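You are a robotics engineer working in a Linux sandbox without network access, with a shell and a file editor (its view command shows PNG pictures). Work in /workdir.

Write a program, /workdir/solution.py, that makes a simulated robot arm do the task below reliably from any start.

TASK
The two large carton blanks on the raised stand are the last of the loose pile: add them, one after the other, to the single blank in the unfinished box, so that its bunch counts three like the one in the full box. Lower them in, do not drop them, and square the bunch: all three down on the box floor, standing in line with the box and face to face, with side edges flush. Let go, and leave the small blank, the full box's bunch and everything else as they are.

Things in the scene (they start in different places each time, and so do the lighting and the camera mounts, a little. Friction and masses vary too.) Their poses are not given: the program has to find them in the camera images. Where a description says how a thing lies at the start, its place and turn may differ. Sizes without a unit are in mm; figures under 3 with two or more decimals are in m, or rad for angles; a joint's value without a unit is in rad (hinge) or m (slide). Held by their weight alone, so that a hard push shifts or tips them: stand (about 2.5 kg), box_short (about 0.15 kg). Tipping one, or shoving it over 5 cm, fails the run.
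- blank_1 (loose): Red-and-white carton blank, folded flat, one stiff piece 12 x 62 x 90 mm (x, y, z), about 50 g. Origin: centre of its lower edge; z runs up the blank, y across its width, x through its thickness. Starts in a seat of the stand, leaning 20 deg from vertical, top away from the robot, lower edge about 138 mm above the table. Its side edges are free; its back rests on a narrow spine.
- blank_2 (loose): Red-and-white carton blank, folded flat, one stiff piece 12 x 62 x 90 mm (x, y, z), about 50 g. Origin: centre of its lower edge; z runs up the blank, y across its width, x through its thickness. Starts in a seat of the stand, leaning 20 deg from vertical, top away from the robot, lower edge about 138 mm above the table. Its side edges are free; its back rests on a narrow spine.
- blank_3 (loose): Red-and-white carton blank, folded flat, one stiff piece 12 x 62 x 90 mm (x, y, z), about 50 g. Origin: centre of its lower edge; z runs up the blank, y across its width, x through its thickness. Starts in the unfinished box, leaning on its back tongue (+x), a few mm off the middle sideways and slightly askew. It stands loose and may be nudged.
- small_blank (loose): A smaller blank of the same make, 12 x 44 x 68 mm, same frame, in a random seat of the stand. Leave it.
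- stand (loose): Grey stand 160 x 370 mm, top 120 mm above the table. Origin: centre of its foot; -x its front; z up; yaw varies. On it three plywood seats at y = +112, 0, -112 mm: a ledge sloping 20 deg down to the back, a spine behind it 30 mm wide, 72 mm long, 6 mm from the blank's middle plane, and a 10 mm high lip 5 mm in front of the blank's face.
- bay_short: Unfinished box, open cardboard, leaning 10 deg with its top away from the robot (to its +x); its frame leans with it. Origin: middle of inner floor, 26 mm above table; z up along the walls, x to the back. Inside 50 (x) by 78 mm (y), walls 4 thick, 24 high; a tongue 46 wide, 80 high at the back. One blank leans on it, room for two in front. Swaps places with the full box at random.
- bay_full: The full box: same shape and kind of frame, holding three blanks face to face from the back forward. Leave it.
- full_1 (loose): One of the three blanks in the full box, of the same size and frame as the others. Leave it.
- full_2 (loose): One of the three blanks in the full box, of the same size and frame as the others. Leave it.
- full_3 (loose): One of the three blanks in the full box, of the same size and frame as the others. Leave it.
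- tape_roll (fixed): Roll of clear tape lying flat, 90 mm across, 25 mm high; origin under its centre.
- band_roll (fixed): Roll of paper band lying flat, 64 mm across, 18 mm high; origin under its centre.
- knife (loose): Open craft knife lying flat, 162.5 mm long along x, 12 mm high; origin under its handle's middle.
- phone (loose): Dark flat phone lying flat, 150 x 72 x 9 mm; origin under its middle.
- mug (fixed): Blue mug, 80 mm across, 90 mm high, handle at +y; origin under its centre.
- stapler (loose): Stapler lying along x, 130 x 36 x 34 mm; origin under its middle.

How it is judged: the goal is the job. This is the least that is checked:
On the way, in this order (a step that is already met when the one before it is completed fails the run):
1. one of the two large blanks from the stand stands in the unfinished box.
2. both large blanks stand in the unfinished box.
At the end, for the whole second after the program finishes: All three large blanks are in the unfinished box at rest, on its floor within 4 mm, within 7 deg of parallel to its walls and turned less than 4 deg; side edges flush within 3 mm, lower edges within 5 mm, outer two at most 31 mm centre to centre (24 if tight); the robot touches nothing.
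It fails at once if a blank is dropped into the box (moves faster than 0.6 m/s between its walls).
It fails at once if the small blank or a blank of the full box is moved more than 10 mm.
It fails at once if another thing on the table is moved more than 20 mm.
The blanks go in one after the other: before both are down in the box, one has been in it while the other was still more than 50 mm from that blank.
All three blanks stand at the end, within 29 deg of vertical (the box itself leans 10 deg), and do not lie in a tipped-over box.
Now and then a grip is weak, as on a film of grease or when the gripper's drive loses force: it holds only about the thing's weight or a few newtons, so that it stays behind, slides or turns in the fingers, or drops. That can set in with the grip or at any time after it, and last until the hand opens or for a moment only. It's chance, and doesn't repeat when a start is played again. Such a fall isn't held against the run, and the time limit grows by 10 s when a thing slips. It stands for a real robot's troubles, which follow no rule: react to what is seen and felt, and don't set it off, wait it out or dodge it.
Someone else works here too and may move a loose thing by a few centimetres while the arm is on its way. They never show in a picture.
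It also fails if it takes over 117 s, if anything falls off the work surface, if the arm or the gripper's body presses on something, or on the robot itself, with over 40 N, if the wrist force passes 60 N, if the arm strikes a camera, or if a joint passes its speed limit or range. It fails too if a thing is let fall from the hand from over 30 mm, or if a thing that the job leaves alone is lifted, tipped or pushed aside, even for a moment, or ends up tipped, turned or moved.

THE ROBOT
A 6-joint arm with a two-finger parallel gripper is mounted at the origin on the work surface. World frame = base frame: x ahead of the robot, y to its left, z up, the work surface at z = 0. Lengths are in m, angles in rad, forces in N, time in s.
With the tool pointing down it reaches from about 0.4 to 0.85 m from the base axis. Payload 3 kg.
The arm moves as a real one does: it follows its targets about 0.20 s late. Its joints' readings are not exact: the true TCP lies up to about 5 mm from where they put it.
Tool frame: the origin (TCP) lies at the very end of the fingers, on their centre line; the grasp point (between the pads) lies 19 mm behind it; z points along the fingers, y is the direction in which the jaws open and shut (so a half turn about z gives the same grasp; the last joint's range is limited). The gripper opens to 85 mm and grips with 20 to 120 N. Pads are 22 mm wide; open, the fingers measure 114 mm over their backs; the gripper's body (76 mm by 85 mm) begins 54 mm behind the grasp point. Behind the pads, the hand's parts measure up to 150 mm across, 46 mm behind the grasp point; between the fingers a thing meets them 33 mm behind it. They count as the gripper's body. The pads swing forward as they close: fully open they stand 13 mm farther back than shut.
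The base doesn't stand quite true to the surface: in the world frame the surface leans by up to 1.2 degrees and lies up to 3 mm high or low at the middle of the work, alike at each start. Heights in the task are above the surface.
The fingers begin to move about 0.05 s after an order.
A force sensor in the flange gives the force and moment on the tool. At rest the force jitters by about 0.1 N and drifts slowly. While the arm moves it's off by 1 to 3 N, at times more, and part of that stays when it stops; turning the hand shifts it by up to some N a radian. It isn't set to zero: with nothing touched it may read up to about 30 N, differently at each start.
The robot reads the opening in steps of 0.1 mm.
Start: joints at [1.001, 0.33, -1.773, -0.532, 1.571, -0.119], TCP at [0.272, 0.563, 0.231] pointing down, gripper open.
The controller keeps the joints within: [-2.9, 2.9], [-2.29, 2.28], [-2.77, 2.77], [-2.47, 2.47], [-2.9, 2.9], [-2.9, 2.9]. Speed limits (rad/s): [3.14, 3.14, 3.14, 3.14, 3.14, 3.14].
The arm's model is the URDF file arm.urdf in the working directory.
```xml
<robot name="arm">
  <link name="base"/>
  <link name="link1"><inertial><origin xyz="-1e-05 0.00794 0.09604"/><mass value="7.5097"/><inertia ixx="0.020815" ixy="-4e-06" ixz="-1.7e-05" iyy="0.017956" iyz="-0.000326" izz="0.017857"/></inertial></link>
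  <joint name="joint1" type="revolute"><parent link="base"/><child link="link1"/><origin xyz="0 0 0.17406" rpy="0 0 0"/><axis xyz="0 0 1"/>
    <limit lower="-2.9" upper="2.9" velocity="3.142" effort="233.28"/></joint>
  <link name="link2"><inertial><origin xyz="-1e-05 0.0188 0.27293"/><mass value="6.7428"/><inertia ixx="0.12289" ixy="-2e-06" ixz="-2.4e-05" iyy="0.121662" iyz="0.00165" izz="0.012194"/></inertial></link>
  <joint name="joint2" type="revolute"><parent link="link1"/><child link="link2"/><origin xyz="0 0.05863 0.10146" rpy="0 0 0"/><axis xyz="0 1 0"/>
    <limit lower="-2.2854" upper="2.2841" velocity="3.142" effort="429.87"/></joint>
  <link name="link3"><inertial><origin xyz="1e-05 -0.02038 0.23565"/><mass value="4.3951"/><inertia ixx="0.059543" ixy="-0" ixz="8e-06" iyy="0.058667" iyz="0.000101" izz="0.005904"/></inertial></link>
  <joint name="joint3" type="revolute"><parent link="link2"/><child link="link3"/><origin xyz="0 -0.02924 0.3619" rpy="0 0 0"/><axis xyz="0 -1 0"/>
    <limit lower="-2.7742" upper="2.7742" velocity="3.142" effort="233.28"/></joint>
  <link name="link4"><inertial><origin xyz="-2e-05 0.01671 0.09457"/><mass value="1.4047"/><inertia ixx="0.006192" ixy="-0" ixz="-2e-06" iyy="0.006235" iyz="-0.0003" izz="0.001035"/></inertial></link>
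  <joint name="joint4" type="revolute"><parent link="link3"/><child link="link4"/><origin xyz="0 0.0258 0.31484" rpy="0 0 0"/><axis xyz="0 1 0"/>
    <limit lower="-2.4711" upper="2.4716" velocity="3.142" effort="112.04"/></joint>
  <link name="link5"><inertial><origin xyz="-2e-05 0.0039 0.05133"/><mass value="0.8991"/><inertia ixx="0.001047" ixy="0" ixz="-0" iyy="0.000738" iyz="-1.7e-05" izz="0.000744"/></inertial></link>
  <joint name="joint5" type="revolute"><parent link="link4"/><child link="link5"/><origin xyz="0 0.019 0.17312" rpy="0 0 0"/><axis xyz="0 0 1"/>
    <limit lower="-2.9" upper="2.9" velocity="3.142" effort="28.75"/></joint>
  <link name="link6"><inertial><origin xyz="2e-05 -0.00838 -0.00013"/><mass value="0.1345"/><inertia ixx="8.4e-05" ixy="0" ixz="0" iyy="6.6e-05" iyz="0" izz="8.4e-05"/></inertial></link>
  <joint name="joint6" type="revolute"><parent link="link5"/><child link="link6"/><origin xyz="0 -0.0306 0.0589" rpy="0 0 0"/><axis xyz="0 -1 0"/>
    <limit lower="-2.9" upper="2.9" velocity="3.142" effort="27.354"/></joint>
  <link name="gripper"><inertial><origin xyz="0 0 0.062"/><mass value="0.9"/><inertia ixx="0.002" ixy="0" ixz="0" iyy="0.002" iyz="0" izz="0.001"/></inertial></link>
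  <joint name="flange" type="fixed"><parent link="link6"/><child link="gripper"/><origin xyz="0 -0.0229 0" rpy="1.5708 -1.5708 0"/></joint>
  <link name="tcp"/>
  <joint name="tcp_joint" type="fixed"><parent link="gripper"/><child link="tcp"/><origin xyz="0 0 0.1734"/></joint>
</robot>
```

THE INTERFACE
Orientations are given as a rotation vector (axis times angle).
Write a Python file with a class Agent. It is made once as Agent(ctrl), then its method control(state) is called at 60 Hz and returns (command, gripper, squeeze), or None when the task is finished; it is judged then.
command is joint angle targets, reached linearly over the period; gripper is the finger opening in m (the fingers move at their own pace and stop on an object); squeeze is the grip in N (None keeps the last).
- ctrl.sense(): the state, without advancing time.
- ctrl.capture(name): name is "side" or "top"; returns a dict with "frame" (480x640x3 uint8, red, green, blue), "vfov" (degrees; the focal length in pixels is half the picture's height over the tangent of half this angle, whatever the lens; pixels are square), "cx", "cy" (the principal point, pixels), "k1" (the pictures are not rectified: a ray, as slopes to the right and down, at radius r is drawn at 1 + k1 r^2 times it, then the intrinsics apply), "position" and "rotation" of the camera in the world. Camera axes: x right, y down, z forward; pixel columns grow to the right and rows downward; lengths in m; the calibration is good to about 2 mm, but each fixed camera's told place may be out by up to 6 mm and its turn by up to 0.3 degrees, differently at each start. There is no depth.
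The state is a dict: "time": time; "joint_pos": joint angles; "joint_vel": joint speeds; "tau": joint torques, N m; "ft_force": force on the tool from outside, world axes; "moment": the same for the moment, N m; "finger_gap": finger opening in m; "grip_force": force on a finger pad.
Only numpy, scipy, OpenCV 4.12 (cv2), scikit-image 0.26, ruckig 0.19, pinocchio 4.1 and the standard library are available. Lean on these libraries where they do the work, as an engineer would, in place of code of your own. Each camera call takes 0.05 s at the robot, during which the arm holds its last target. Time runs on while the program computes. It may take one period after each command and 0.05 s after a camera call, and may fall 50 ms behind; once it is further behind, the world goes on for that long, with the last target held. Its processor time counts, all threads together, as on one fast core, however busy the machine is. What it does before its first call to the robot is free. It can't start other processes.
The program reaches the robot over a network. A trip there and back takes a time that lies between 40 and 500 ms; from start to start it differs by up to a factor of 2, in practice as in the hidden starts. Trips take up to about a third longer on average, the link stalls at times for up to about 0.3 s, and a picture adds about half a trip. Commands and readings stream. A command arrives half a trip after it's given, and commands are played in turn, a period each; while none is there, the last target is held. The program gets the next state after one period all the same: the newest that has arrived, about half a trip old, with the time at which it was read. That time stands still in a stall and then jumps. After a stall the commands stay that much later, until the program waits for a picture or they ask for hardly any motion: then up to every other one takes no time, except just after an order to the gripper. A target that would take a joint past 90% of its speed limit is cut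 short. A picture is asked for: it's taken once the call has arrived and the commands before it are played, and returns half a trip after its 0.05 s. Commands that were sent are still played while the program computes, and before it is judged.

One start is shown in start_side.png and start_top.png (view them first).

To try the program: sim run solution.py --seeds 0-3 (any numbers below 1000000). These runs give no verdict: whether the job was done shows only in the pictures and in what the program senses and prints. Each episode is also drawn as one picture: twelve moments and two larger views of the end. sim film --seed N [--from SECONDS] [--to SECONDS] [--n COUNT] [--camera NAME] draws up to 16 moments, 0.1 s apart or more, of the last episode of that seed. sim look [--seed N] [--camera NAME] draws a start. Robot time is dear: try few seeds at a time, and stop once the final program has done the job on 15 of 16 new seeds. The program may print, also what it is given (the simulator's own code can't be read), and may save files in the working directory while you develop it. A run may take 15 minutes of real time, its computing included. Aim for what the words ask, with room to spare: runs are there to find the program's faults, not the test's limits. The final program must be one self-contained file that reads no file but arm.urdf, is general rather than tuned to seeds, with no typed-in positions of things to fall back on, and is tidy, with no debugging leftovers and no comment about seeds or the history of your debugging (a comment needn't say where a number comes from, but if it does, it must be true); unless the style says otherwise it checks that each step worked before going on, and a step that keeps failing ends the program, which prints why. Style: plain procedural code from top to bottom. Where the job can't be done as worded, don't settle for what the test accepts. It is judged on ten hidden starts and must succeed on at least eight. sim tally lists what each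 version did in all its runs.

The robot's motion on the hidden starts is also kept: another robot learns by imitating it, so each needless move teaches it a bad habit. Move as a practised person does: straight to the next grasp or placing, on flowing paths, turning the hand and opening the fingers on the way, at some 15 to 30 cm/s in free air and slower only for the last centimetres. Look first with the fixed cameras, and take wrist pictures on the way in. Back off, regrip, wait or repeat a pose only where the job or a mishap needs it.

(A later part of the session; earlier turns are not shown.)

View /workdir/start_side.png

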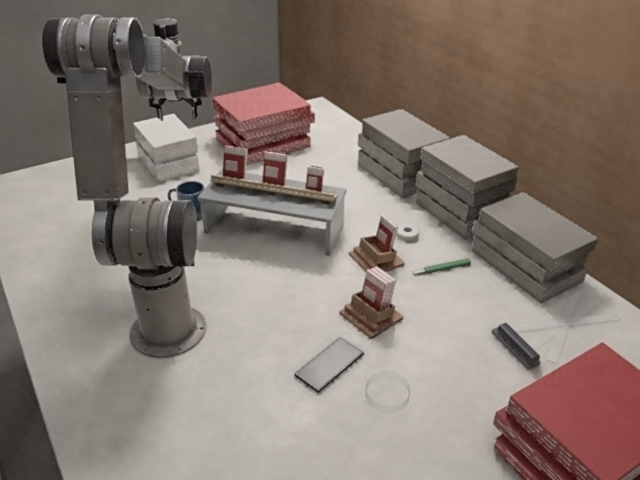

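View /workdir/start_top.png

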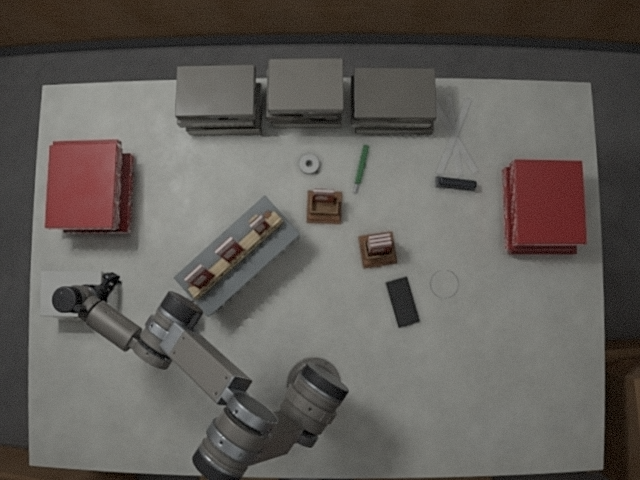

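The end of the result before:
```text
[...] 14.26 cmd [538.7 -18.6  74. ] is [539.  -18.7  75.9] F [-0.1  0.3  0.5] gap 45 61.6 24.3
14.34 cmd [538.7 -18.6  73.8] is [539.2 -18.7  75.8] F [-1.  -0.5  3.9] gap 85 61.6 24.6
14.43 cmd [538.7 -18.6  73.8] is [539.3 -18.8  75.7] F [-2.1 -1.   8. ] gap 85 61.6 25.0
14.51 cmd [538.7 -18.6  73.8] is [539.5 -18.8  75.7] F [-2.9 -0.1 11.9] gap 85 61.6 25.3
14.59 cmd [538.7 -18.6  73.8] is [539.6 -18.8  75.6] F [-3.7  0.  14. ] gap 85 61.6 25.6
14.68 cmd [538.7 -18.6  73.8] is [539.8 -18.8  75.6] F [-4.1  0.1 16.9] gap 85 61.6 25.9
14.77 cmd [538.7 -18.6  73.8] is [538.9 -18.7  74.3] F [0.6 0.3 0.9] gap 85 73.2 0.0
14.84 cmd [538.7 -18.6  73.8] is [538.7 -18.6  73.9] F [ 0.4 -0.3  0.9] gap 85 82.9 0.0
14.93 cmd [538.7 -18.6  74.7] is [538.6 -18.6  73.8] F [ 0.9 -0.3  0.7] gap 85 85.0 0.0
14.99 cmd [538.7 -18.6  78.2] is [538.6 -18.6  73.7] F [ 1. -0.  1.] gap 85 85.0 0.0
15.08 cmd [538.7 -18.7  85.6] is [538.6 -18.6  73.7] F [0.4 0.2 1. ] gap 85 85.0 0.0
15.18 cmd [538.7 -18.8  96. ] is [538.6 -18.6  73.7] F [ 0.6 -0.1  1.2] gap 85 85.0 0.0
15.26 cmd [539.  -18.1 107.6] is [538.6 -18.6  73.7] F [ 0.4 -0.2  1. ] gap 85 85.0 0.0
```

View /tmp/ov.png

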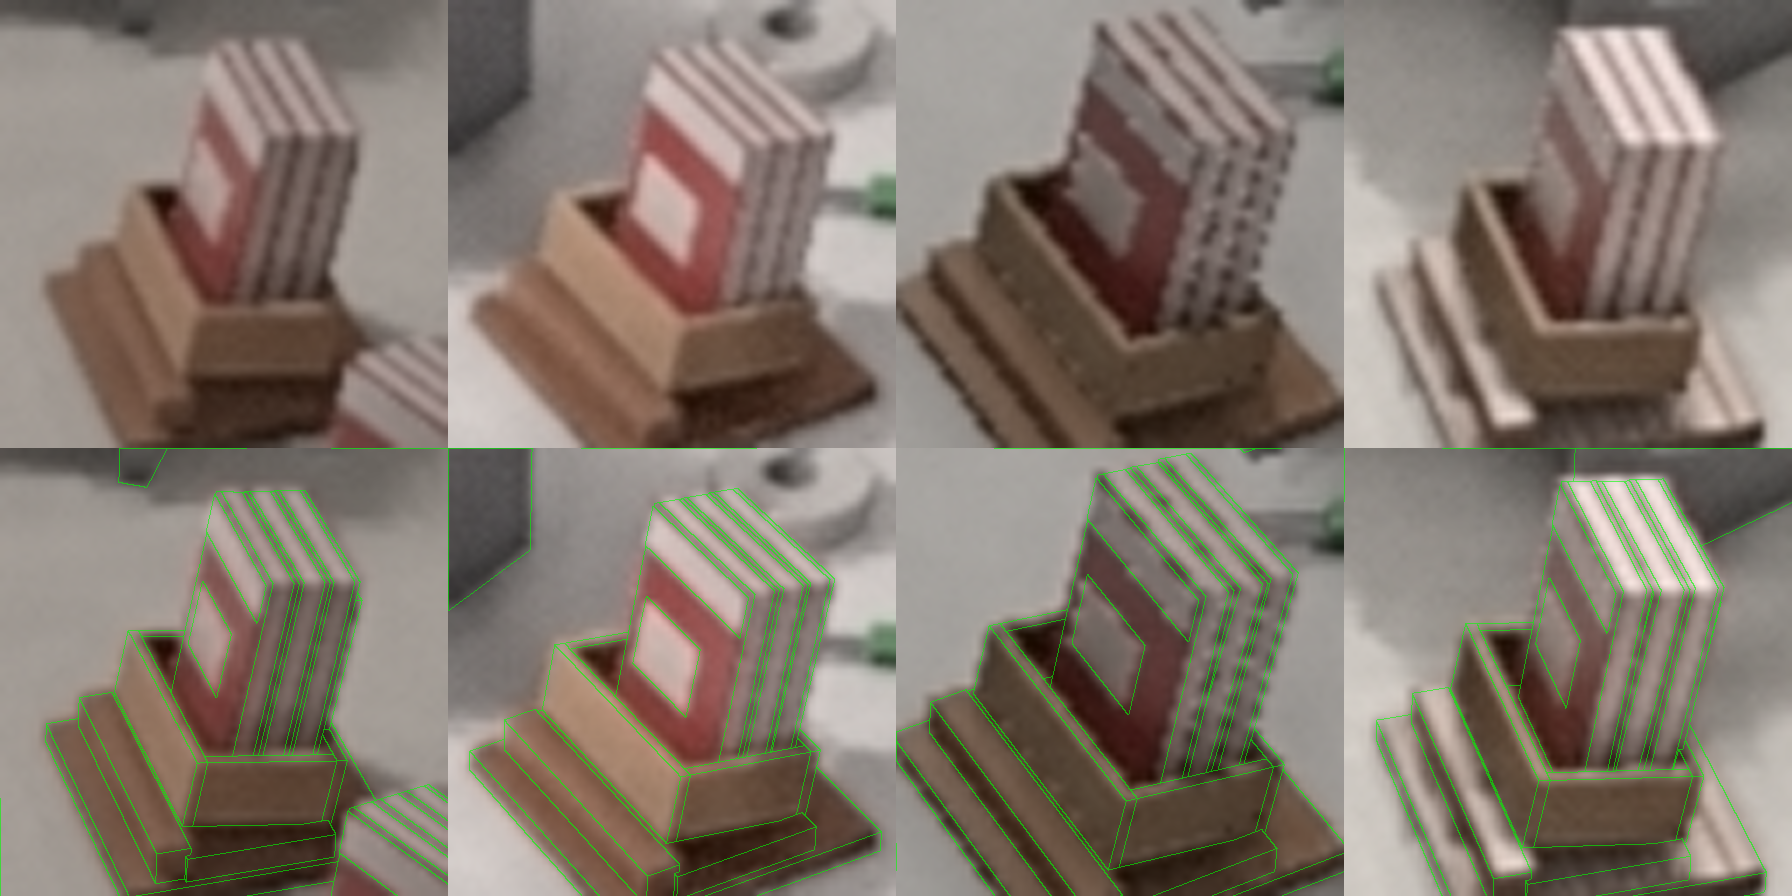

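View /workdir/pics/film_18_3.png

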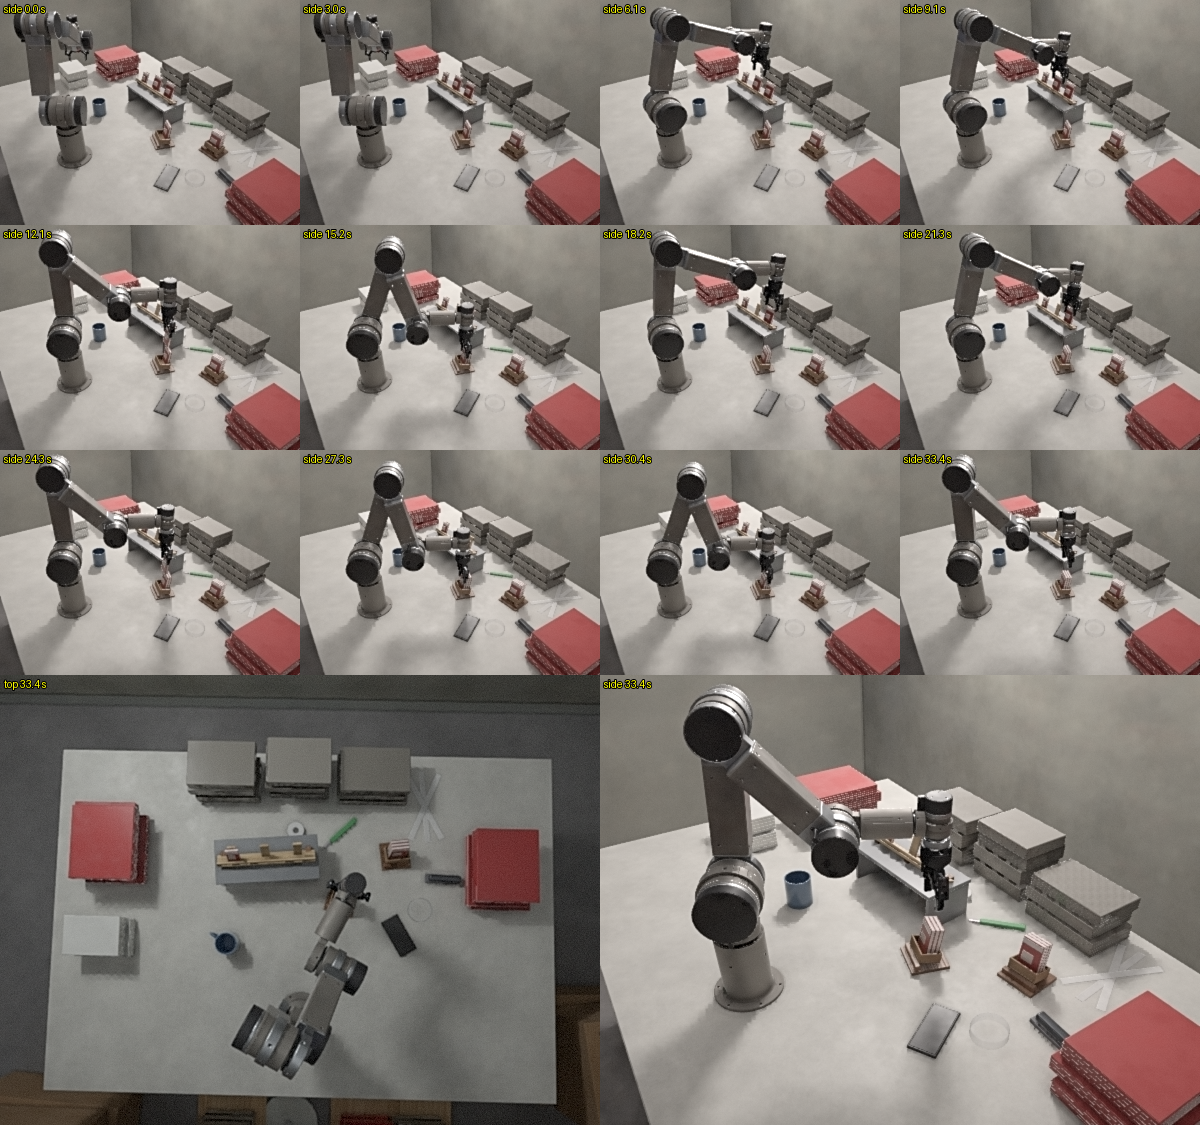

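```bash
cd /workdir; python3 - <<'E'
s=open('dev/part1.py').read()
s=s.replace("from scipy.spatial.transform import Rotation, Slerp\n","")
s=s.replace('''def link_pose(''','''def between(a, b, share):
    """The pose a share of the way from a to b, along a straight line."""
    T = a.copy()
    T[:3, :3] = a[:3, :3] @ pin.exp3(share * pin.log3(a[:3, :3].T @ b[:3, :3]))
    T[:3, 3] += share * (b[:3, 3] - a[:3, 3])
    return T


def link_pose(''')
s=s.replace("(3, 3, 2, 2, 1, 1, 0, 0, 0)","(3, 3, 2, 2, 1, 0, 0)")
s=s.replace('''SEAT = pose(z=138 * MM, pitch=20 * DEG)      # the middle seat, in the stand's frame
''','''SEAT = pose(z=138 * MM, pitch=20 * DEG)      # the middle seat, in the stand's frame
SEATS = [pose(y=i * SEAT_PITCH) @ SEAT for i in (1, 0, -1)]
''').replace("seats, smallness = [pose(y=i * SEAT_PITCH) @ SEAT for i in (1, 0, -1)], []","seats, smallness = list(SEATS), []")
s=s.replace('''LOOSE_BLANKS = ("left blank", "right blank")
WRIST = ["link4", "link5", "tcp"]


''','').replace('''ON_TABLE = spread(''','''LOOSE_BLANKS = ("left blank", "right blank")
WRIST = ["link4", "link5", "tcp"]
ON_TABLE = spread(''')
s=s.replace("LINK_PLAY =","FALLEN = spread(20, 20, 20, 15, 15, 15)\nLINK_PLAY =")
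a=s.index("def warm_patches")
s=s[:a]+'''def see_boxes(scene, view):
    """Bring the boxes' rough poses up to date, and return the job for the unfinished one's fine fit."""
    follow(scene, view, "full box")
    if follow(scene, view, "box") < SEEN:
        raise GiveUp("I have lost sight of the unfinished box")
    return view, family(scene, "box")


'''+s[a:]
s+='''

def free_seats(scene, name):
    """The seats that no blank but the named one is in."""
    taken = [scene.bodies[other].pose[1, 3] for other in family(scene, "stand")[1:] if other != name]
    return [seat for seat in SEATS if all(abs(seat[1, 3] - y) > WIDE for y in taken)]


def find_in_seat(scene, view, name):
    """Look for a blank in the free seats. Returns whether it stands in one."""
    put(scene, name, "stand", SEAT, IN_SEAT)
    return search(scene, view, name, free_seats(scene, name), 10, IN_SEAT, others(scene, name)) > WELL_SEEN


def find_in_box(scene, views, name, place):
    """Look for a blank standing before the bunch. Returns whether the box looks more like that than not."""
    bunch = [other for other in family(scene, "box") if other != name]
    without = sum(match(scene, view, bunch, 1)[0] for view in views)
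    trials = []
    for gap in np.arange(0, slot(place)[0, 3] - THICK / 2 - BAY_FRONT, 5 * MM):
        for y in (-6 * MM, 0, 6 * MM):
            put(scene, name, "box", BAY @ slot(place) @ pose(x=-gap, y=y, pitch=gap / TALL), IN_BOX)
            trials.append((sum(match(scene, view, bunch + [name], 1)[0] for view in views), scene.bodies[name].pose))
    score, T = max(trials, key=lambda trial: trial[0])
    put(scene, name, "box", T, 3 * IN_BOX)
    return score > without


def stray_red(scene, top, name):
    """The middle pixel of the largest red patch within reach that no known thing explains, or None."""
    roi = np.r_[0, 0, top.size]
    drawing = render(scene, top, ["back blank", *(n for n in ("full box", "small blank", *LOOSE_BLANKS) if n != name)],
                     roi, 1)
    known = np.array([material in ("red", "white") for _, material in drawing.faces])[drawing.number]
    image = blur(top.image, 1)
    red = (image[..., 1] - 0.7 * image[..., 2]) / (image[..., 0] + 20) > 0.09
    _, _, stats, middles = cv2.connectedComponentsWithStats((red & ~grow(known, 2)).astype(np.uint8))
    patches = [(area, i) for i, area in enumerate(stats[:, cv2.CC_STAT_AREA])
               if 40 < area < 1500 and within_reach(scene, back_project(scene, top, middles[i:i + 1], 0)[0])]
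    return middles[max(patches)[1]] if patches else None


def find_fallen(scene, top, side, name):
    """Look for a blank that lies or leans anywhere. Returns whether it was found."""
    pixel = stray_red(scene, top, name)
    if pixel is None:
        return False
    rest, centred, trials = others(scene, name), pose(z=-TALL / 2), []
    for height in (0.007, 0.05, 0.095, 0.14):
        x, y = back_project(scene, top, [pixel], height)[0]
        for pitch in (90, -90) if height < 0.01 else (75, -75, 45, -45):
            put(scene, name, "surface", np.eye(4), FALLEN)
            guesses = [T @ pose(pitch=pitch * DEG) @ centred for T in turns(pose(x, y, height), 170, 20)]
            score = search(scene, top, name, guesses, 7, FALLEN)
            trials.append((score + match(scene, side, [name], 9, rest)[0], scene.bodies[name].pose))
    fits, start = [], deepcopy(scene)
    for _, guess in sorted(trials, key=lambda trial: -trial[0])[:4]:
        fit = deepcopy(start)
        put(fit, name, "surface", guess, FALLEN)
        refine(fit, [(top, [name]), (side, [name])], (3, 3, 2, 2, 2, 1, 1, 1, 0, 0))
        fits.append(([match(fit, view, [name], 0, rest)[0] for view in (top, side)], fit))
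    scores, fit = max(fits, key=lambda item: sum(item[0]))
    scene.bodies, scene.cov = fit.bodies, fit.cov
    DEBUG(scene, 'fallen', name, [f[0] for f in fits])
    return scores[0] > WELL_SEEN
'''
s=s.replace("fits, start = [], deepcopy(scene)","fits = []").replace("deepcopy(start)","deepcopy(scene)")
s=s.replace("from types import","from copy import deepcopy\nfrom types import")
s=s.replace("SEEN = 0.5      # the least correlation at which a thing counts as found","SEEN, WELL_SEEN = 0.45, 0.7      # least correlations: for a thing where it is expected, and for a lost one")
s=s.replace('''            x, y, _ = apply(world(scene, "surface"), [*centre, 0])
            if 0.3 < np.hypot(x, y) < 0.85 and abs(y) < 2 * x:
''','''            if within_reach(scene, centre):
''').replace('''def warm_patches''','''def within_reach(scene, point):
    """Whether a point of the surface lies in the ring before the robot in which the arm works."""
    x, y, _ = apply(world(scene, "surface"), [*point, 0])
    return 0.25 < np.hypot(x, y) < 0.85 and abs(y) < 2 * x


def warm_patches''')
open('dev/part1.py','w').write(s)
E
cat > dev/part2.py <<'E'


# ---------------------------------------------------------------- moving the arm
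# The functions that take the robot are generators: each command they yield takes one control period.

FAST, BRISK, SLOW, CREEP = 0.28, 0.14, 0.05, 0.004     # m/s
JOINT_RATE = 1.2                                       # rad/s
OPEN, SHUT = 0.085, 0.045                              # m
SQUEEZE, BUMP, TOUCH = 22.0, 12.0, 2.5                 # N


def command(robot):
    return robot.target, robot.opening, SQUEEZE


def wait(robot, seconds):
    for _ in range(round(seconds * RATE)):
        yield command(robot)


def hand_pose(scene, q):
    """Where joint targets put the hand."""
    return link_pose(q + scene.bodies["joints"].pose) @ scene.bodies["tcp"].pose


def joints_for(scene, T, near):
    offsets = scene.bodies["joints"].pose
    q = solve_joints(T @ inv(scene.bodies["tcp"].pose), near + offsets)
    return None if q is None else q - offsets


def plan(scene, q, legs, easing):
    """One joint target a period along legs (goal, speed). A pose is reached in a straight line, joint
    angles directly. The path is averaged over easing seconds to smooth its start, corners and end."""
    knots, times = [q], [0.0]
    for goal, speed in legs:
        start = hand_pose(scene, knots[-1])
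        length = np.linalg.norm((goal if goal.ndim == 2 else hand_pose(scene, goal))[:3, 3] - start[:3, 3])
        count = int(length / 0.02) + 2 if goal.ndim == 2 else 1
        for i in range(1, count + 1):
            q = joints_for(scene, between(start, goal, i / count), knots[-1]) if goal.ndim == 2 else goal
            if q is None:
                raise GiveUp("the hand's path would leave the arm's reach")
            times.append(times[-1] + max(length / count / speed, np.abs(q - knots[-1]).max() / JOINT_RATE, 1e-4))
            knots.append(q)
    kernel = np.hanning(round(easing * RATE))
    ticks = np.arange(2 - len(kernel), np.ceil(times[-1] * RATE) + len(kernel) - 1) / RATE
    return np.transpose([np.convolve(np.interp(ticks, times, joint), kernel / kernel.sum(), "valid")
                         for joint in np.transpose(knots)])


def gripping(robot):
    return abs(robot.history[-1]["finger_gap"] - WIDE) < 5 * MM


def forget_forces(robot, state):
    robot.history.extend([state] * robot.history.maxlen)


def move(robot, scene, legs, easing=0.5, holding=False, feel_below=-np.inf):
    """Follow the legs. Returns None at their end, or earlier "lost" if the held blank is gone, "bump"
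    if the hand meets something, or "touch" at a light upward push while the TCP is below feel_below."""
    for robot.target in plan(scene, robot.target, legs, easing):
        yield command(robot)
        state = robot.history[-1]
        scene.q = state["joint_pos"]
        if holding and not gripping(robot):
            return "lost"
        # The sensor's offset wanders, so a push must show against the force of a moment ago.
        forces = np.array([earlier["ft_force"] for earlier in robot.history])
        push = forces[-2:].mean(axis=0) - forces[:10].mean(axis=0)
        if push[2] > TOUCH and world(scene, "tcp")[2, 3] < feel_below:
            return "touch"
        if min(np.linalg.norm(push), np.linalg.norm(forces[-1] - robot.free_force)) > BUMP:
            robot.target = state["joint_pos"]
            return "bump"
    scene.q = robot.target
    return None


def travel(robot, scene, legs):
    """Move the empty hand, first backing off from the blank that its fingers may be around."""
    legs, robot.way_out = robot.way_out + legs, []
    if (yield from move(robot, scene, legs)):
        raise GiveUp("the hand has met something on its way")


def set_fingers(robot, opening):
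    """Open or close the fingers, and wait until they have got there or stopped on something."""
    robot.opening = opening
    before = robot.history[-1]["finger_gap"]
    for _ in range(round(1.5 * RATE)):
        yield command(robot)
        now, earlier = robot.history[-1], robot.history[-6]
        gap = now["finger_gap"]
        still = now["time"] - earlier["time"] > 0.05 and abs(gap - earlier["finger_gap"]) < 0.3 * MM
        if abs(gap - opening) < 8 * MM or (still and abs(gap - before) > 4 * MM):
            break
    forget_forces(robot, robot.history[-1])


def look(robot, scene, *cameras):
    """Let the arm come to rest and take a picture with each camera."""
    yield from wait(robot, 0.3)
    views = [make_view(camera, robot.ctrl.capture(camera)) for camera in cameras]
    state = robot.ctrl.sense()
    forget_forces(robot, state)
    robot.free_force = state["ft_force"]
    set_arm(scene, state)
    return views


# ---------------------------------------------------------------- taking and placing a blank

TRIES = 4
POINT_DOWN = pose(roll=np.pi)
ABOVE = pose(z=-50 * MM)       # from a grasp back to where the open fingers are well clear of the blank
ROW_TOP = 0.226                # height of the tops of the blanks on the stand
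PAD_HALF_WIDTH, PAD_TIP, PAD_ROOT = 11 * MM, 5.6 * MM, 43 * MM     # the last two behind the TCP, on a blank


def grasp_at(lean):
    """The hand in a blank's frame, on its side edges and leaning to its front by lean (to its back if
    negative). The pads stop 2.3 mm short of the face that the hand leans away from."""
    x = THICK / 2 - 2.3 * MM - PAD_HALF_WIDTH * np.cos(lean) + PAD_TIP * np.sin(abs(lean))
    return pose(x=np.sign(lean) * x, z=47 * MM + 18 * MM * np.sin(abs(lean)), pitch=-lean) @ POINT_DOWN


GRASP = grasp_at(10 * DEG)     # leaves the hand upright at the box


def at_height(scene, T, height):
    """T moved straight up or down to a height above the surface."""
    return pose(z=height - (inv(world(scene, "surface")) @ T)[2, 3]) @ T


def edge_of_stand(scene, high, low):
    """On the way from high, over the stand, to low: the first pose, still high, that is clear of the seats."""
    to_stand, level = inv(world(scene, "stand")), pose(z=high[2, 3] - low[2, 3]) @ low
    for share in np.linspace(0, 1, 41):
        T = between(high, level, share)
        x, y, _ = (to_stand @ T)[:3, 3]
        if np.hypot(x - 15 * MM, max(abs(y) - SEAT_PITCH - WIDE / 2, 0)) > 0.11:
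            break
    return T


def in_bay(scene, name):
    """A blank's pose in the unfinished box."""
    return inv(world(scene, "box") @ BAY) @ world(scene, name)


def hand_for(scene, name, T):
    """The hand's pose that puts the held blank at T in the unfinished box."""
    return world(scene, "box") @ BAY @ T @ inv(scene.bodies[name].pose)


def stands_in_box(scene, name):
    x, y, z, _, pitch, yaw = coordinates(in_bay(scene, name))
    return (BAY_FRONT < x < BAY_BACK and abs(y) < 12 * MM and abs(z) < 6 * MM
            and abs(pitch) < 18 * DEG and abs(yaw) < 15 * DEG)


def way_in(scene, bunch):
    """Where, in the bay's frame, the next blank can go down freely: just before the bunch, and as
    nearly in line with it as the side walls safely allow."""
    x, y, _, _, _, yaw = coordinates(in_bay(scene, bunch[-1]))
    face = x - THICK / 2 - abs(yaw) * WIDE / 2
    return pose(x=max(face - THICK / 2 - 6 * MM, (face + BAY_FRONT) / 2), y=np.clip(y, -3 * MM, 3 * MM))


def over_box(scene, name, bunch):
    """The hand's pose from which the held blank is lowered."""
    return hand_for(scene, name, way_in(scene, bunch) @ pose(x=-6 * MM, z=TALL + 20 * MM))


def off_target(robot, scene, T):
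    return np.linalg.norm(hand_pose(scene, robot.target)[:2, 3] - T[:2, 3]) > 6 * MM


def see_held(scene, side, name):
    """Measure the held blank, which may have slid or turned, and the box in one picture."""
    box_job, rest = see_boxes(scene, side), others(scene, name)
    before, pads = scene.bodies[name].pose, pose(z=-22 * MM)
    put(scene, name, "tcp", before, IN_HAND)
    if match(scene, side, [name], 1, rest)[0] < max(WELL_SEEN, match(scene, side, [name], 14, rest)[0] - 0.03):
        swings = [pads @ pose(pitch=angle * DEG) @ inv(pads) @ before for angle in range(-32, 33, 8)]
        if search(scene, side, name, swings, 14, IN_HAND, rest) < SEEN:
            raise GiveUp(f"I cannot see how the {name} sits in the hand")
    refine(scene, [box_job, (side, family(scene, "tcp"))])
    slip = coordinates(inv(before) @ scene.bodies[name].pose)
    DEBUG(scene, 'held', name, match(scene, side, [name], 1, rest)[0], slip)
    if np.all(np.abs(slip) < spread(5, np.inf, 5, np.inf, 4, np.inf)):
        constrain(scene, name, "tcp", before, spread(1.5, np.inf, 1.2, np.inf, 0.8, np.inf))
    else:
        print(f"The {name} has slipped in the fingers.")


def take(robot, scene, name, grasp):
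    """From above a blank, go down over it and grip it. Returns whether the fingers hold it."""
    T = world(scene, name) @ grasp
    robot.way_out = [(T @ ABOVE, BRISK)]
    if (yield from move(robot, scene, [(T @ pose(z=-10 * MM), BRISK), (T, SLOW)], 0.4)):
        print(f"The fingers met something on their way down to the {name}.")
        return False
    yield from wait(robot, 0.1)
    yield from set_fingers(robot, SHUT)
    if gripping(robot) and robot.history[-1]["grip_force"] < SQUEEZE / 2:
        print(f"The grip on the {name} is weak: gripping again.")
        yield from set_fingers(robot, OPEN)
        yield from set_fingers(robot, SHUT)
    if not gripping(robot):
        print(f"The fingers have missed the {name}.")
        yield from set_fingers(robot, OPEN)
        return False
    put(scene, name, "tcp", inv(grasp), IN_HAND)
    robot.way_out = []
    return True


def let_go(robot, scene, name, parent, sigma):
    put(scene, name, parent, inv(world(scene, parent)) @ world(scene, name), sigma)
    yield from set_fingers(robot, OPEN)
    robot.way_out = [(hand_pose(scene, robot.target) @ ABOVE, BRISK)]


def fetch(robot, scene, name, bunch):
    """Grip a blank in its seat. Returns whether that worked."""
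    # Until a blank has been placed, the top camera helps to tie the hand to the things.
    cameras = ("side", "top") if len(bunch) == 1 else ("side",)
    above = world(scene, name) @ GRASP @ ABOVE
    high = at_height(scene, above, ROW_TOP + 25 * MM)
    start = robot.way_out[0][0] if robot.way_out else hand_pose(scene, robot.target)
    legs = [(edge_of_stand(scene, high, start), FAST), (high, FAST), (above, BRISK)]
    for _ in range(TRIES):
        yield from travel(robot, scene, legs)
        side, *top = yield from look(robot, scene, *cameras)
        see_boxes(scene, side)
        if match(scene, side, bunch[-1:], 2, others(scene, bunch[-1]))[0] < SEEN:
            raise GiveUp(f"the {bunch[-1]} is no longer in the box")
        follow(scene, side, "stand")
        loosen(scene, name, IN_SEAT / 4)
        rest = others(scene, name)
        if match(scene, side, [name], 1, rest)[0] < max(SEEN, match(scene, side, [name], 10, rest)[0] - 0.03):
            if not find_in_seat(scene, side, name):
                return False
        refine(scene, [(side, family(scene, "stand")), (side, ["tcp"])] + [(view, WRIST) for view in top])
        DEBUG(scene, 'fetch', name, match(scene, side, [name], 1, rest)[0])
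        above = world(scene, name) @ GRASP @ ABOVE
        if not off_target(robot, scene, above):
            return (yield from take(robot, scene, name, GRASP))
        legs, cameras = [(above, BRISK)], ("side",)
    raise GiveUp(f"the {name} does not keep still")


def carry(robot, scene, name, bunch):
    """Lift the held blank out of its seat and bring it over the box. Returns whether it is still held."""
    out, over = hand_pose(scene, robot.target) @ pose(z=-35 * MM), over_box(scene, name, bunch)
    high = at_height(scene, out, ROW_TOP + 75 * MM)
    legs = [(out, BRISK), (high, FAST), (edge_of_stand(scene, high, over), FAST), (over, FAST)]
    outcome = yield from move(robot, scene, legs, holding=True)
    if outcome == "bump":
        raise GiveUp(f"the {name} has met something on its way to the box")
    return outcome is None


def set_down(robot, scene, name, bunch, legs):
    """After the given legs, lay the held blank against the bunch, which closes that up against the
    tongue, and lower it until the floor is felt. Returns as move does."""
    pad = apply(inv(scene.bodies[name].pose),
                [(x, 0, -z) for x in (-PAD_HALF_WIDTH, PAD_HALF_WIDTH) for z in (PAD_TIP, PAD_ROOT)])
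    overhang = max(0.0, pad[:, 0].max() - THICK / 2)
    tight = slot(len(bunch)) @ pose(x=0.8 * MM - overhang, y=way_in(scene, bunch)[1, 3])
    near, low, under = (hand_for(scene, name, tight @ pose(z=z * MM)) for z in (13, 4.5, -6))
    legs = legs + [(near, 1.5 * SLOW), (low, SLOW / 2), (under, CREEP)]
    return (yield from move(robot, scene, legs, 0.4, holding=True, feel_below=near[2, 3]))


def release_in_box(robot, scene, name, bunch):
    yield from let_go(robot, scene, name, "box", IN_BOX)
    for place, blank in enumerate(bunch + [name]):
        put(scene, blank, "box", BAY @ slot(place) @ pose(y=in_bay(scene, blank)[1, 3]), IN_BOX)


def insert(robot, scene, name, bunch):
    """From over the box, put the held blank in and let go. Returns False if it is lost before that."""
    lowered = False
    for _ in range(TRIES + 2):
        side, = yield from look(robot, scene, "side")
        if not gripping(robot):
            return False
        see_held(scene, side, name)
        if lowered and stands_in_box(scene, name):
            break
        over = over_box(scene, name, bunch)
        if lowered or off_target(robot, scene, over):
            up = pose(z=max(0.0, over[2, 3] - world(scene, "tcp")[2, 3])) @ hand_pose(scene, robot.target)
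            yield from move(robot, scene, [(up, BRISK), (over, BRISK)], holding=True)
            lowered = False
            continue
        entry = hand_for(scene, name, way_in(scene, bunch) @ pose(z=45 * MM))
        outcome = yield from set_down(robot, scene, name, bunch, [(entry, BRISK)])
        DEBUG(scene, 'lowered ' + str(outcome), name)
        if outcome == "touch" and stands_in_box(scene, name):
            break
        lowered = True
    else:
        raise GiveUp(f"the {name} will not go down into the box")
    yield from release_in_box(robot, scene, name, bunch)
    return True


# ---------------------------------------------------------------- getting a lost blank back

# Blocks (x, y and z ranges in mm) that the arm must keep out of.
BLANK_BULK = [((-6, 6), (-31, 31), (0, 90))]
BOX_BULK = [((-53, 53), (-55, 55), (0, 20)), ((-30, 33), (-43, 43), (0, 54)), ((25, 44), (-23, 23), (0, 101))]
BULK = {"surface": [((-2000, 2000), (-2000, 2000), (-500, 0))],
        "stand": [((-80, 80), (-185, 185), (0, 120)), ((-20, 27), (-175, 175), (120, 152))]
        + [((5, 38), (y - 15, y + 15), (120, 204)) for y in (-112, 0, 112)],
        "box": BOX_BULK, "full box": BOX_BULK + [((-12, 41), (-33, 33), (0, 117))],
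        "small blank": [((-6, 6), (-22, 22), (0, 68))],
        **{name: BLANK_BULK for name in ("back blank", *LOOSE_BLANKS)}}


def clearance(scene, points, name):
    """The least distance from the points to the things other than the named blank."""
    distances = []
    for other, blocks in BULK.items():
        if other != name:
            local = apply(inv(world(scene, other)), points)[:, None]
            low, high = np.moveaxis(np.array(blocks) * MM, 2, 0)
            distances.append(np.maximum(low - local, local - high).max(axis=2).min())
    return min(distances)


def outline_points(mesh):
    """Points along all edges of a mesh."""
    return np.vstack([corners + share * (np.roll(corners, 1, axis=0) - corners)
                      for _, corners, _ in mesh for share in (0, 0.25, 0.5, 0.75)])


def reach_for(scene, T, hand, name):
    """Joint angles above the hand pose T and the least room that the wrist has at T, or None if T is
    out of reach or the hand would touch something."""
    heading = np.arctan2(T[1, 3], T[0, 3])
    turn = np.arctan2(*(pose(yaw=-heading) @ T)[:2, 1])
    q = joints_for(scene, T, np.array([heading, 0.3, -1.8, -0.5, np.pi / 2, turn]))
    if q is None or q[2] > -0.3 or not 0.4 < q[4] < np.pi - 0.4 or clearance(scene, apply(T, hand), name) < 0:
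        return None
    above = joints_for(scene, at_height(scene, T @ ABOVE, ROW_TOP + 0.1), q)
    wrist = np.vstack([apply(link_pose(q, link), outline_points(LINK_MESHES[link])) for link in ("link4", "link5")])
    return None if above is None else (above, clearance(scene, wrist, name))


def choose_regrasp(scene, name):
    """A grasp on a fallen blank with which it can be stood in a free seat, and joint angles above both."""
    hand = np.vstack([outline_points(hand_mesh(gap)) for gap in (OPEN, WIDE)])
    options = []
    for facing in (np.eye(4), pose(yaw=np.pi)):
        for lean in (10, 25, 40, 55, 62, 70, -10, -20, -30, -40):
            for wrist_turn in (0, np.pi):
                grasp = grasp_at(lean * DEG) @ pose(yaw=wrist_turn)
                pick = reach_for(scene, world(scene, name) @ facing @ grasp, hand, name)
                for seat in free_seats(scene, name) if pick else ():
                    place = reach_for(scene, world(scene, "stand") @ seat @ grasp, hand, name)
                    if place and min(pick[1], place[1]) > 0.02:
                        options.append((min(pick[1], place[1], 0.13), -abs(lean), SimpleNamespace(
                            facing=facing, grasp=grasp, seat=seat, over_blank=pick[0], over_seat=place[0])))
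        if options:
            return max(options, key=lambda option: option[:2])[2]
    raise GiveUp(f"the {name} lies where I cannot pick it up")


def turn_round(scene, name, facing):
    """Take a blank's frame as turned by facing, and leave its print where it is."""
    body = scene.bodies[name]
    mesh = [(material, apply(inv(facing), corners), normal @ facing[:3, :3]) for material, corners, normal in body.mesh]
    put(scene, name, body.parent, body.pose @ facing, FALLEN / 20, mesh)


def stand_up(robot, scene, name):
    """Pick up a fallen blank and stand it in a seat, where the usual grasp fits. Returns whether that worked."""
    way = choose_regrasp(scene, name)
    DEBUG(scene, 'regrasp', name, way)
    if way.facing[0, 0] < 0:
        print(f"The {name} can only be stood up with its print to the other side.")
    turn_round(scene, name, way.facing)
    yield from travel(robot, scene, [(way.over_blank, FAST), (world(scene, name) @ way.grasp @ ABOVE, BRISK)])
    side, = yield from look(robot, scene, "side")
    refine(scene, [(side, [name]), (side, ["tcp"])])
    axis = world(scene, name)[:3, 2]
    if not (yield from take(robot, scene, name, way.grasp)):
        return False
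    out = pose(*(30 * MM * (axis if axis[2] > 0.5 else np.array([0, 0, 1])))) @ hand_pose(scene, robot.target)
    seat = world(scene, "stand") @ way.seat
    front, near, low, under = (seat @ pose(x=x * MM, z=z * MM) @ way.grasp
                               for x, z in ((-15, 45), (-2, 18), (-2, 5), (-2, -7)))
    legs = [(out, SLOW), (at_height(scene, out, ROW_TOP + 0.1), BRISK), (way.over_seat, FAST),
            (front, BRISK), (near, SLOW), (low, SLOW / 2), (under, CREEP)]
    outcome = yield from move(robot, scene, legs, holding=True)
    DEBUG(scene, 'seated ' + str(outcome), name)
    if outcome == "lost":
        return False
    if coordinates(inv(seat) @ world(scene, name))[2] > 15 * MM:
        raise GiveUp(f"the {name} has met something on its way back to the stand")
    yield from let_go(robot, scene, name, "stand", IN_SEAT)
    put(scene, name, "stand", way.seat, IN_SEAT)
    return True


def recover(robot, scene, name, bunch):
    """Find a blank that is not in the hand as it should be; it ends up in a seat or standing in the box."""
    print(f"The {name} is not in the hand: looking for it.")
    yield from set_fingers(robot, OPEN)
    if robot.way_out:
        yield from travel(robot, scene, [])
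    side, = yield from look(robot, scene, "side")
    if find_in_seat(scene, side, name):
        return
    for _ in range(TRIES):
        start = robot.way_out[0][0] if robot.way_out else hand_pose(scene, robot.target)
        up = at_height(scene, start, max(start[2, 3], ROW_TOP + 50 * MM))
        yield from travel(robot, scene, [(up, FAST), (np.r_[robot.home[0], UP_FROM_HOME + robot.home[1:]], FAST)])
        side, top = yield from look(robot, scene, "side", "top")
        put(scene, name, "tcp", inv(GRASP), IN_HAND)
        follow(scene, top, "stand")
        see_boxes(scene, top)
        refine(scene, [(view, family(scene, thing)) for view in (top, side) for thing in ("stand", "box")], (1, 0, 0))
        if find_in_seat(scene, side, name) and match(scene, top, [name], 2)[0] > WELL_SEEN:
            return
        if find_in_box(scene, (top, side), name, len(bunch)):
            refine(scene, [(view, family(scene, "box")) for view in (top, side)])
            DEBUG(scene, 'inbox', name)
            if stands_in_box(scene, name):
                return
        if not find_fallen(scene, top, side, name):
            raise GiveUp(f"I cannot find the {name}")
        if (yield from stand_up(robot, scene, name)):
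            return
        yield from set_fingers(robot, OPEN)
    raise GiveUp(f"I cannot pick the {name} up again")


UP_FROM_HOME = np.array([-0.07, 0.1, 0.17, 0, 0])


# ---------------------------------------------------------------- the job

def close_up(robot, scene, bunch):
    """Grip the front blank of a loose bunch again, and lay it tight against the others."""
    *behind, name = bunch
    above = world(scene, name) @ GRASP @ ABOVE
    start = robot.way_out[0][0] if robot.way_out else hand_pose(scene, robot.target)
    level = at_height(scene, above, max(start[2, 3], above[2, 3]))
    yield from travel(robot, scene, [(level, FAST), (above, BRISK)])
    side, = yield from look(robot, scene, "side")
    refine(scene, [see_boxes(scene, side), (side, ["tcp"])])
    if not (yield from take(robot, scene, name, GRASP)):
        raise GiveUp(f"I cannot grip the {name} in the box")
    lifted = hand_pose(scene, robot.target) @ pose(z=-13 * MM)
    yield from set_down(robot, scene, name, behind, [(lifted, SLOW)])
    yield from release_in_box(robot, scene, name, behind)


def add_blank(robot, scene, name, bunch):
    for _ in range(TRIES):
        if ((yield from fetch(robot, scene, name, bunch)) and (yield from carry(robot, scene, name, bunch))
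                and (yield from insert(robot, scene, name, bunch))):
            return
        yield from recover(robot, scene, name, bunch)
        if scene.bodies[name].parent == "box":
            yield from close_up(robot, scene, bunch + [name])
            return
    raise GiveUp(f"the {name} keeps getting away")


def pinch(robot, scene, bunch):
    """With the open fingers still beside the front blank, close them once over the side edges of all
    three, and lift the hand away. Returns how wide the bunch was between the pads."""
    y = np.clip(np.mean([in_bay(scene, name)[1, 3] for name in bunch]), -5 * MM, 5 * MM)
    T = world(scene, "box") @ BAY @ slot(1) @ pose(x=3.5 * MM, y=y, z=50 * MM, pitch=-10 * DEG) @ POINT_DOWN
    robot.way_out = []
    yield from travel(robot, scene, [(T, 1.5 * SLOW)])
    yield from wait(robot, 0.15)
    yield from set_fingers(robot, SHUT)
    width = robot.history[-1]["finger_gap"]
    yield from set_fingers(robot, OPEN)
    yield from travel(robot, scene, [(T @ ABOVE, BRISK), (T @ ABOVE @ ABOVE, FAST)])
    for place, name in enumerate(bunch):
        put(scene, name, "box", BAY @ slot(place) @ pose(y=y), IN_BOX)
    return width


def square(robot, scene, bunch):
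    """Make the side edges flush and check the bunch; close it up again if it is not square."""
    for attempt in range(TRIES):
        if attempt:
            yield from close_up(robot, scene, bunch)
        width = yield from pinch(robot, scene, bunch)
        side, = yield from look(robot, scene, "side")
        refine(scene, [see_boxes(scene, side)])
        DEBUG(scene, 'end', bunch[-1])
        if match(scene, side, bunch, 1, others(scene, "box") + ["box"])[0] < SEEN:
            raise GiveUp("the bunch is no longer standing in the box")
        middles = np.array([coordinates(in_bay(scene, name) @ pose(z=TALL / 2)) for name in bunch])
        depth, stagger = np.ptp(middles[:, :2], axis=0)
        lean, turn = np.abs(middles[:, 4:]).max(axis=0)
        print(f"Bunch: {width / MM:.1f} mm wide between the pads; in the picture {depth / MM:.1f} mm from the first "
              f"blank to the last, edges within {stagger / MM:.1f} mm, lean {lean / DEG:.1f} and turn {turn / DEG:.1f} deg.")
        if (abs(width - WIDE) < 1.2 * MM and depth < 2 * THICK + 3 * MM and stagger < 3 * MM
                and lean < 4 * DEG and turn < 3 * DEG):
            return
    raise GiveUp("the bunch will not come square")


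def job(robot):
    shots = {camera: robot.ctrl.capture(camera) for camera in ("top", "side")}
    scene = survey(shots, robot.ctrl.sense())
    bunch = ["back blank"]
    for name in LOOSE_BLANKS:
        yield from add_blank(robot, scene, name, bunch)
        bunch.append(name)
    yield from square(robot, scene, bunch)
    print("Done.")


class Agent:
    def __init__(self, ctrl):
        state = ctrl.sense()
        self.robot = SimpleNamespace(
            ctrl=ctrl, history=deque([state] * 30, maxlen=30), free_force=state["ft_force"],
            home=state["joint_pos"], target=state["joint_pos"], opening=OPEN, way_out=[])
        self.commands = job(self.robot)

    def control(self, state):
        self.robot.history.append(state)
        try:
            return next(self.commands, None)
        except GiveUp as reason:
            print(f"Stopped: {reason}.")
            return None
E
python3 - <<'E'
s=open('/workdir/dev/shim.py').read()
s=s.replace("in_bay(scene, name) / U","coordinates(in_bay(scene, name)) / U").replace("in_bay(scene, n) / U","coordinates(in_bay(scene, n)) / U").replace("inv(in_hand(scene, name))","inv(inv(world(scene,'tcp'))@world(scene,name))")
s=s.replace("print(f'{t:.1f} fetch',","print(f'{t:.1f} fetch {score:.2f}',")
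s=s.replace("    if tag == 'end':","""    if tag == 'fallen': print(f'{t:.1f} fallen', np.round(score,2).tolist(), coordinates(world(scene,name)@pose(z=.045,pitch=-np.pi/2))/U); return
    if tag == 'regrasp': print('regrasp', coordinates(score.grasp)/U, score.seat[1,3], score.over_blank, score.over_seat); return
    if tag.startswith('seated'): print(tag, coordinates(inv(world(scene,'stand')@SEAT)@world(scene,name))/U); return
    if tag == 'end':""")
open('/workdir/dev/shim.py','w').write(s)
E
cat dev/part1.py dev/part2.py dev/shim.py > try.py; sim run try.py --seeds 4-9
```

```text
seed 4: ran (31.18 s, 4.15 s of it while the program computed)
  peaks (forces smoothed over 0.04 s; joint_speed as a share of its limit): {'wrist_N': 21.02, 'joint_speed': 0.35}
  printed:
    4.6 fetch 0.90 [ 0.5 -0.3 47.4  0.   0.3 -0.1] stand [-50.7 284.9   4.4] box [-55.4   8.2   2.5]
    10.9 held 0.96 slip [-2.   0.  -1.7  0.   1.1 -0.6] bay [ -6.7   4.5 110.7  -0.1   1.2  -1.2]
    14.8 lowered touch [ 7.9  2.7  0.2  0.  -0.  -0. ] hand [ 1.3  0.  -1.3  0.1  0.7 -0.6] box [-55.7   8.7   2.8]
    17.5 fetch 0.98 [-0.7 -0.6 49.  -0.1 -0.2  0.5] stand [-51.3 286.    4.3] box [-55.4   9.8   2.6]
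    22.4 held 0.93 slip [ 0.8  0.  -0.5  0.   0.2 -0.3] bay [-16.2   2.4 110.1   0.1   0.3  -0.9]
    25.2 lowered touch [-4.2 -0.7  4.8 -0.  -0.  -0. ] hand [-0.8 -0.  -0.5  0.   0.2 -0.3] box [-55.6   8.9   3. ]
    29.1 end back blank [18.3  1.5 -0.   0.   0.9 -0. ]
    29.1 end left blank [ 8.3 -0.1  0.1 -0.  -0.4 -0.1]
    29.1 end right blank [-4.9 -1.2 -0.   0.   0.4  0.2]
    box [-54.3   9.1   0.3   0.   -0.    3.3]
    Bunch: 61.8 mm wide between the pads; in the picture 23.6 mm from the first blank to the last, edges within 2.7 mm, lean 0.9 and turn 0.2 deg.
    Done.
    weak ticks 6 of 705
    data/r_31146.pkl
seed 5: ran (34.0 s, 3.93 s of it while the program computed)
  peaks (forces smoothed over 0.04 s; joint_speed as a share of its limit): {'wrist_N': 10.71, 'joint_speed': 0.22}
  printed:
    4.3 fetch 0.92 [-1.1  0.9 47.4 -0.2  0.1  0.1] stand [-22.5 280.6  45.6] box [  65.9 -295.7  -16.9]
    11.3 held 0.96 slip [ 4.2  0.1 -3.2  0.  -2.6 -0.5] bay [ -0.3   2.8 107.9  -0.2  -2.6  -0.7]
    15.0 lowered touch [ 7.8  2.3 -0.   0.  -0.  -0.1] hand [-1.  -0.1 -3.4  0.1 -2.4 -0.5] box [  65.8 -295.3  -17.1]
    18.9 fetch 0.94 [ 0.6 -0.6 51.1 -0.2  0.2  0.4] stand [-22.5 281.8  45.5] box [  66.1 -295.1  -17.1]
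    24.8 held 0.96 slip [-0.4  0.1  0.3  0.   0.  -0.8] bay [-18.8   2.1 109.3  -0.1   0.1  -1.7]
    28.4 lowered touch [-4.   0.9  0.8 -0.  -0.   0. ] hand [ 0.3  0.1  0.3  0.1  0.  -0.8] box [  67.8 -295.2  -16.5]
    32.0 end back blank [18.9  2.5 -0.   0.   0.4 -0.6]
    32.0 end left blank [ 7.2  2.4  0.   0.   0.5 -0.1]
    32.0 end right blank [-4.   2.1  0.  -0.   0.1 -0.8]
    box [  69.4 -295.9   -0.2   -0.1   -0.3  -15.8]
    Bunch: 61.8 mm wide between the pads; in the picture 23.2 mm from the first blank to the last, edges within 0.4 mm, lean 0.5 and turn 0.8 deg.
    Done.
    weak ticks 8 of 875
    data/r_32060.pkl
seed 6: ran (34.49 s, 4.03 s of it while the program computed)
  peaks (forces smoothed over 0.04 s; joint_speed as a share of its limit): {'wrist_N': 13.85, 'joint_speed': 0.21}
  printed:
    5.0 fetch 0.98 [ 1.   0.5 48.1  0.2  0.3  0.5] stand [ 10.8 218.9  16.6] box [  42.1 -355.6    0.7]
    11.5 held 0.95 slip [-0.4  0.1 -0.5  0.1 -0.3 -0.1] bay [ -5.3   2.4 110.    0.   -0.3  -0.5]
    15.6 lowered touch [ 8.1  3.1 -1.  -0.  -0.   0. ] hand [ 0.8 -0.  -0.4 -0.1 -0.3 -0.1] box [  42.2 -355.1    0.8]
    19.1 fetch 0.97 [ 0.6 -0.6 49.2 -0.2 -0.1  0.4] stand [ 10.6 219.5  16.5] box [  42.  -355.     0.8]
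    24.6 held 0.94 slip [ 1.9  0.  -0.4  0.1 -1.6 -0. ] bay [-15.9   3.9 110.3  -0.   -1.5  -0.3]
    28.6 lowered touch [-4.1  0.4 -0.  -0.  -0.  -0. ] hand [-0.3 -0.1 -0.5 -0.  -1.3 -0. ] box [  42.8 -354.8    1. ]
    32.4 end back blank [18.6  2.1 -0.  -0.   0.1  0.1]
    32.4 end left blank [ 6.2  1.4 -0.1  0.   0.7 -0.4]
    32.4 end right blank [-4.5  0.4  0.   0.  -0.4 -0.9]
    box [  44.  -355.2   -0.3   -0.1   -0.1    1.7]
    Bunch: 61.8 mm wide between the pads; in the picture 23.5 mm from the first blank to the last, edges within 1.7 mm, lean 0.7 and turn 0.9 deg.
    Done.
    weak ticks 1 of 861
    data/r_34749.pkl
seed 7: ran (37.53 s, 3.76 s of it while the program computed)
  peaks (forces smoothed over 0.04 s; joint_speed as a share of its limit): {'wrist_N': 22.05, 'joint_speed': 0.3}
  printed:
    4.7 fetch 0.94 [ 3.4 -2.8 54.7 -0.2 -0.2  0.2] stand [ 72.6 318.   -1.5] box [-138.9  -90.1  -12.1]
    11.0 held 0.77 slip [-2.3  0.   4.6  0.   0.  -0.2] bay [ -7.    5.2 115.9  -0.   -0.    0.2]
    14.3 lowered touch [ 8.   3.1  2.4 -0.  -0.   0. ] hand [ 1.3  0.2  3.9  0.1 -0.1 -0.3] box [-139.3  -89.9  -12.8]
    17.5 fetch 0.96 [-0.2 -1.7 48.   0.   0.   0.5] stand [ 72.2 318.   -1.5] box [-139.   -89.9  -12.8]
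    The right blank is not in the hand: looking for it.
    23.2 fetch 0.96 [ 0.9  0.2 49.2 -0.2 -0.3  0.7] stand [ 72.3 318.   -1.5] box [-138.9  -89.9  -12.8]
    28.4 held 0.78 slip [-1.6  0.   2.9 -0.  -0.2 -0.2] bay [-19.5   5.1 114.   -0.   -0.1  -0.5]
    31.6 lowered touch [-4.   1.7  2.7 -0.  -0.  -0. ] hand [ 1.1  0.2  2.5  0.1 -0.2 -0.3] box [-138.3  -91.2  -12.7]
    35.4 end back blank [19.4  3.   0.  -0.  -0.1  0.2]
    35.4 end left blank [7.3 2.3 0.  0.  0.5 0.3]
    35.4 end right blank [-2.9  1.1  0.  -0.  -1.1 -0.9]
    box [-136.9  -91.5   -0.6   -0.2    0.2  -12.4]
    Bunch: 61.8 mm wide between the pads; in the picture 23.1 mm from the first blank to the last, edges within 1.9 mm, lean 1.1 and turn 0.9 deg.
    Done.
    weak ticks 51 of 798
    data/r_30787.pkl
seed 8: ran (34.91 s, 4.57 s of it while the program computed)
  peaks (forces smoothed over 0.04 s; joint_speed as a share of its limit): {'wrist_N': 11.84, 'joint_speed': 0.24}
  printed:
    4.6 fetch 0.98 [ 0.7 -1.9 52.6 -0.1  0.   0.2] stand [-103.   199.3    7.9] box [ -38.1 -335.4    9. ]
    10.9 held 0.98 slip [-0.2  0.1 -0.5  0.  -0.4 -0.2] bay [ -6.1  -2.1 110.   -0.1  -0.3  -0.1]
    14.7 lowered touch [ 8.  -2.8  0.1 -0.  -0.  -0. ] hand [ 0.7  0.  -0.4 -0.  -0.4 -0.2] box [ -38.  -334.9    8.8]
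    18.0 fetch 0.98 [-1.4 -1.3 51.4 -0.  -0.3  0.4] stand [-103.2  199.8    8. ] box [ -38.2 -334.7    8.8]
    23.3 held 0.98 slip [ 2.4  0.1  0.   0.  -1.  -0.4] bay [-15.8  -1.4 109.9   0.1  -0.8  -1.2]
    28.3 lowered None [-4.2 -3.  -6.  -0.  -0.  -0. ] hand [-1.3 -0.  -0.2  0.  -0.9 -0.4] box [ -37.  -335.1    9.3]
    28.6 held 0.98 slip [ 0.5  0.   5.4  0.   0.1 -0.1] bay [-4.2 -3.8 -0.4  0.1  0.  -0.1]
    The right blank has slipped in the fingers.
    32.9 end back blank [18.7 -2.6 -0.  -0.   0.2  0.1]
    32.9 end left blank [ 5.7 -2.9 -0.1  0.   1.3 -0.2]
    32.9 end right blank [-4.  -3.8  0.  -0.  -0.3 -0.5]
    box [ -36.2 -334.9   -0.4   -0.1    0.     9.3]
    Bunch: 61.7 mm wide between the pads; in the picture 23.1 mm from the first blank to the last, edges within 1.2 mm, lean 1.3 and turn 0.5 deg.
    Done.
    weak ticks 456 of 897
    data/r_34019.pkl
seed 9: ran (30.37 s, 4.03 s of it while the program computed)
  peaks (forces smoothed over 0.04 s; joint_speed as a share of its limit): {'wrist_N': 12.03, 'joint_speed': 0.27}
  printed:
    4.4 fetch 0.94 [ 0.8  1.2 49.7 -0.3 -0.   0.3] stand [ 25.6 313.1  36.3] box [39.9 -6.  -9. ]
    10.3 held 0.95 slip [-1.   0.  -0.8 -0.   0.5 -0.1] bay [ -6.1   1.5 111.7  -0.3   0.4  -0.3]
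    13.8 lowered touch [ 8.1  0.7  0.8  0.  -0.  -0. ] hand [ 0.7  0.1 -0.6  0.   0.3 -0.1] box [39.1 -5.8 -8.9]
    16.9 fetch 0.94 [ 0.6 -1.1 48.6 -0.1  0.1 -0.2] stand [ 25.5 314.6  36.5] box [39.3 -5.6 -8.9]
    21.8 held 0.94 slip [ 0.2  0.  -2.5  0.  -0.3 -0.2] bay [-17.7   3.9 110.3  -0.2  -0.3  -0.7]
    24.8 lowered touch [-4.1 -0.9  2.8  0.  -0.  -0. ] hand [ 0.6 -0.  -2.1  0.  -0.3 -0.2] box [39.6 -6.  -8.4]
    28.4 end back blank [17.7  0.1 -0.   0.   0.9 -0.3]
    28.4 end left blank [ 7.7 -1.3  0.   0.  -0.3  0.1]
    28.4 end right blank [-4.3 -0.2  0.   0.  -0.2  0.5]
    box [41.8 -5.9 -0.1  0.  -0.1 -8.1]
    Bunch: 61.8 mm wide between the pads; in the picture 22.9 mm from the first blank to the last, edges within 1.4 mm, lean 0.9 and turn 0.5 deg.
    Done.
    weak ticks 0 of 714
    data/r_32019.pkl
seed 4 drawn, picture: /workdir/pics/film_24_4.png
seed 5 drawn, picture: /workdir/pics/film_24_5.png
seed 6 drawn, picture: /workdir/pics/film_24_6.png
seed 7 drawn, picture: /workdir/pics/film_24_7.png
seed 8 drawn, picture: /workdir/pics/film_24_8.png
seed 9 drawn, picture: /workdir/pics/film_24_9.png
6 run
```

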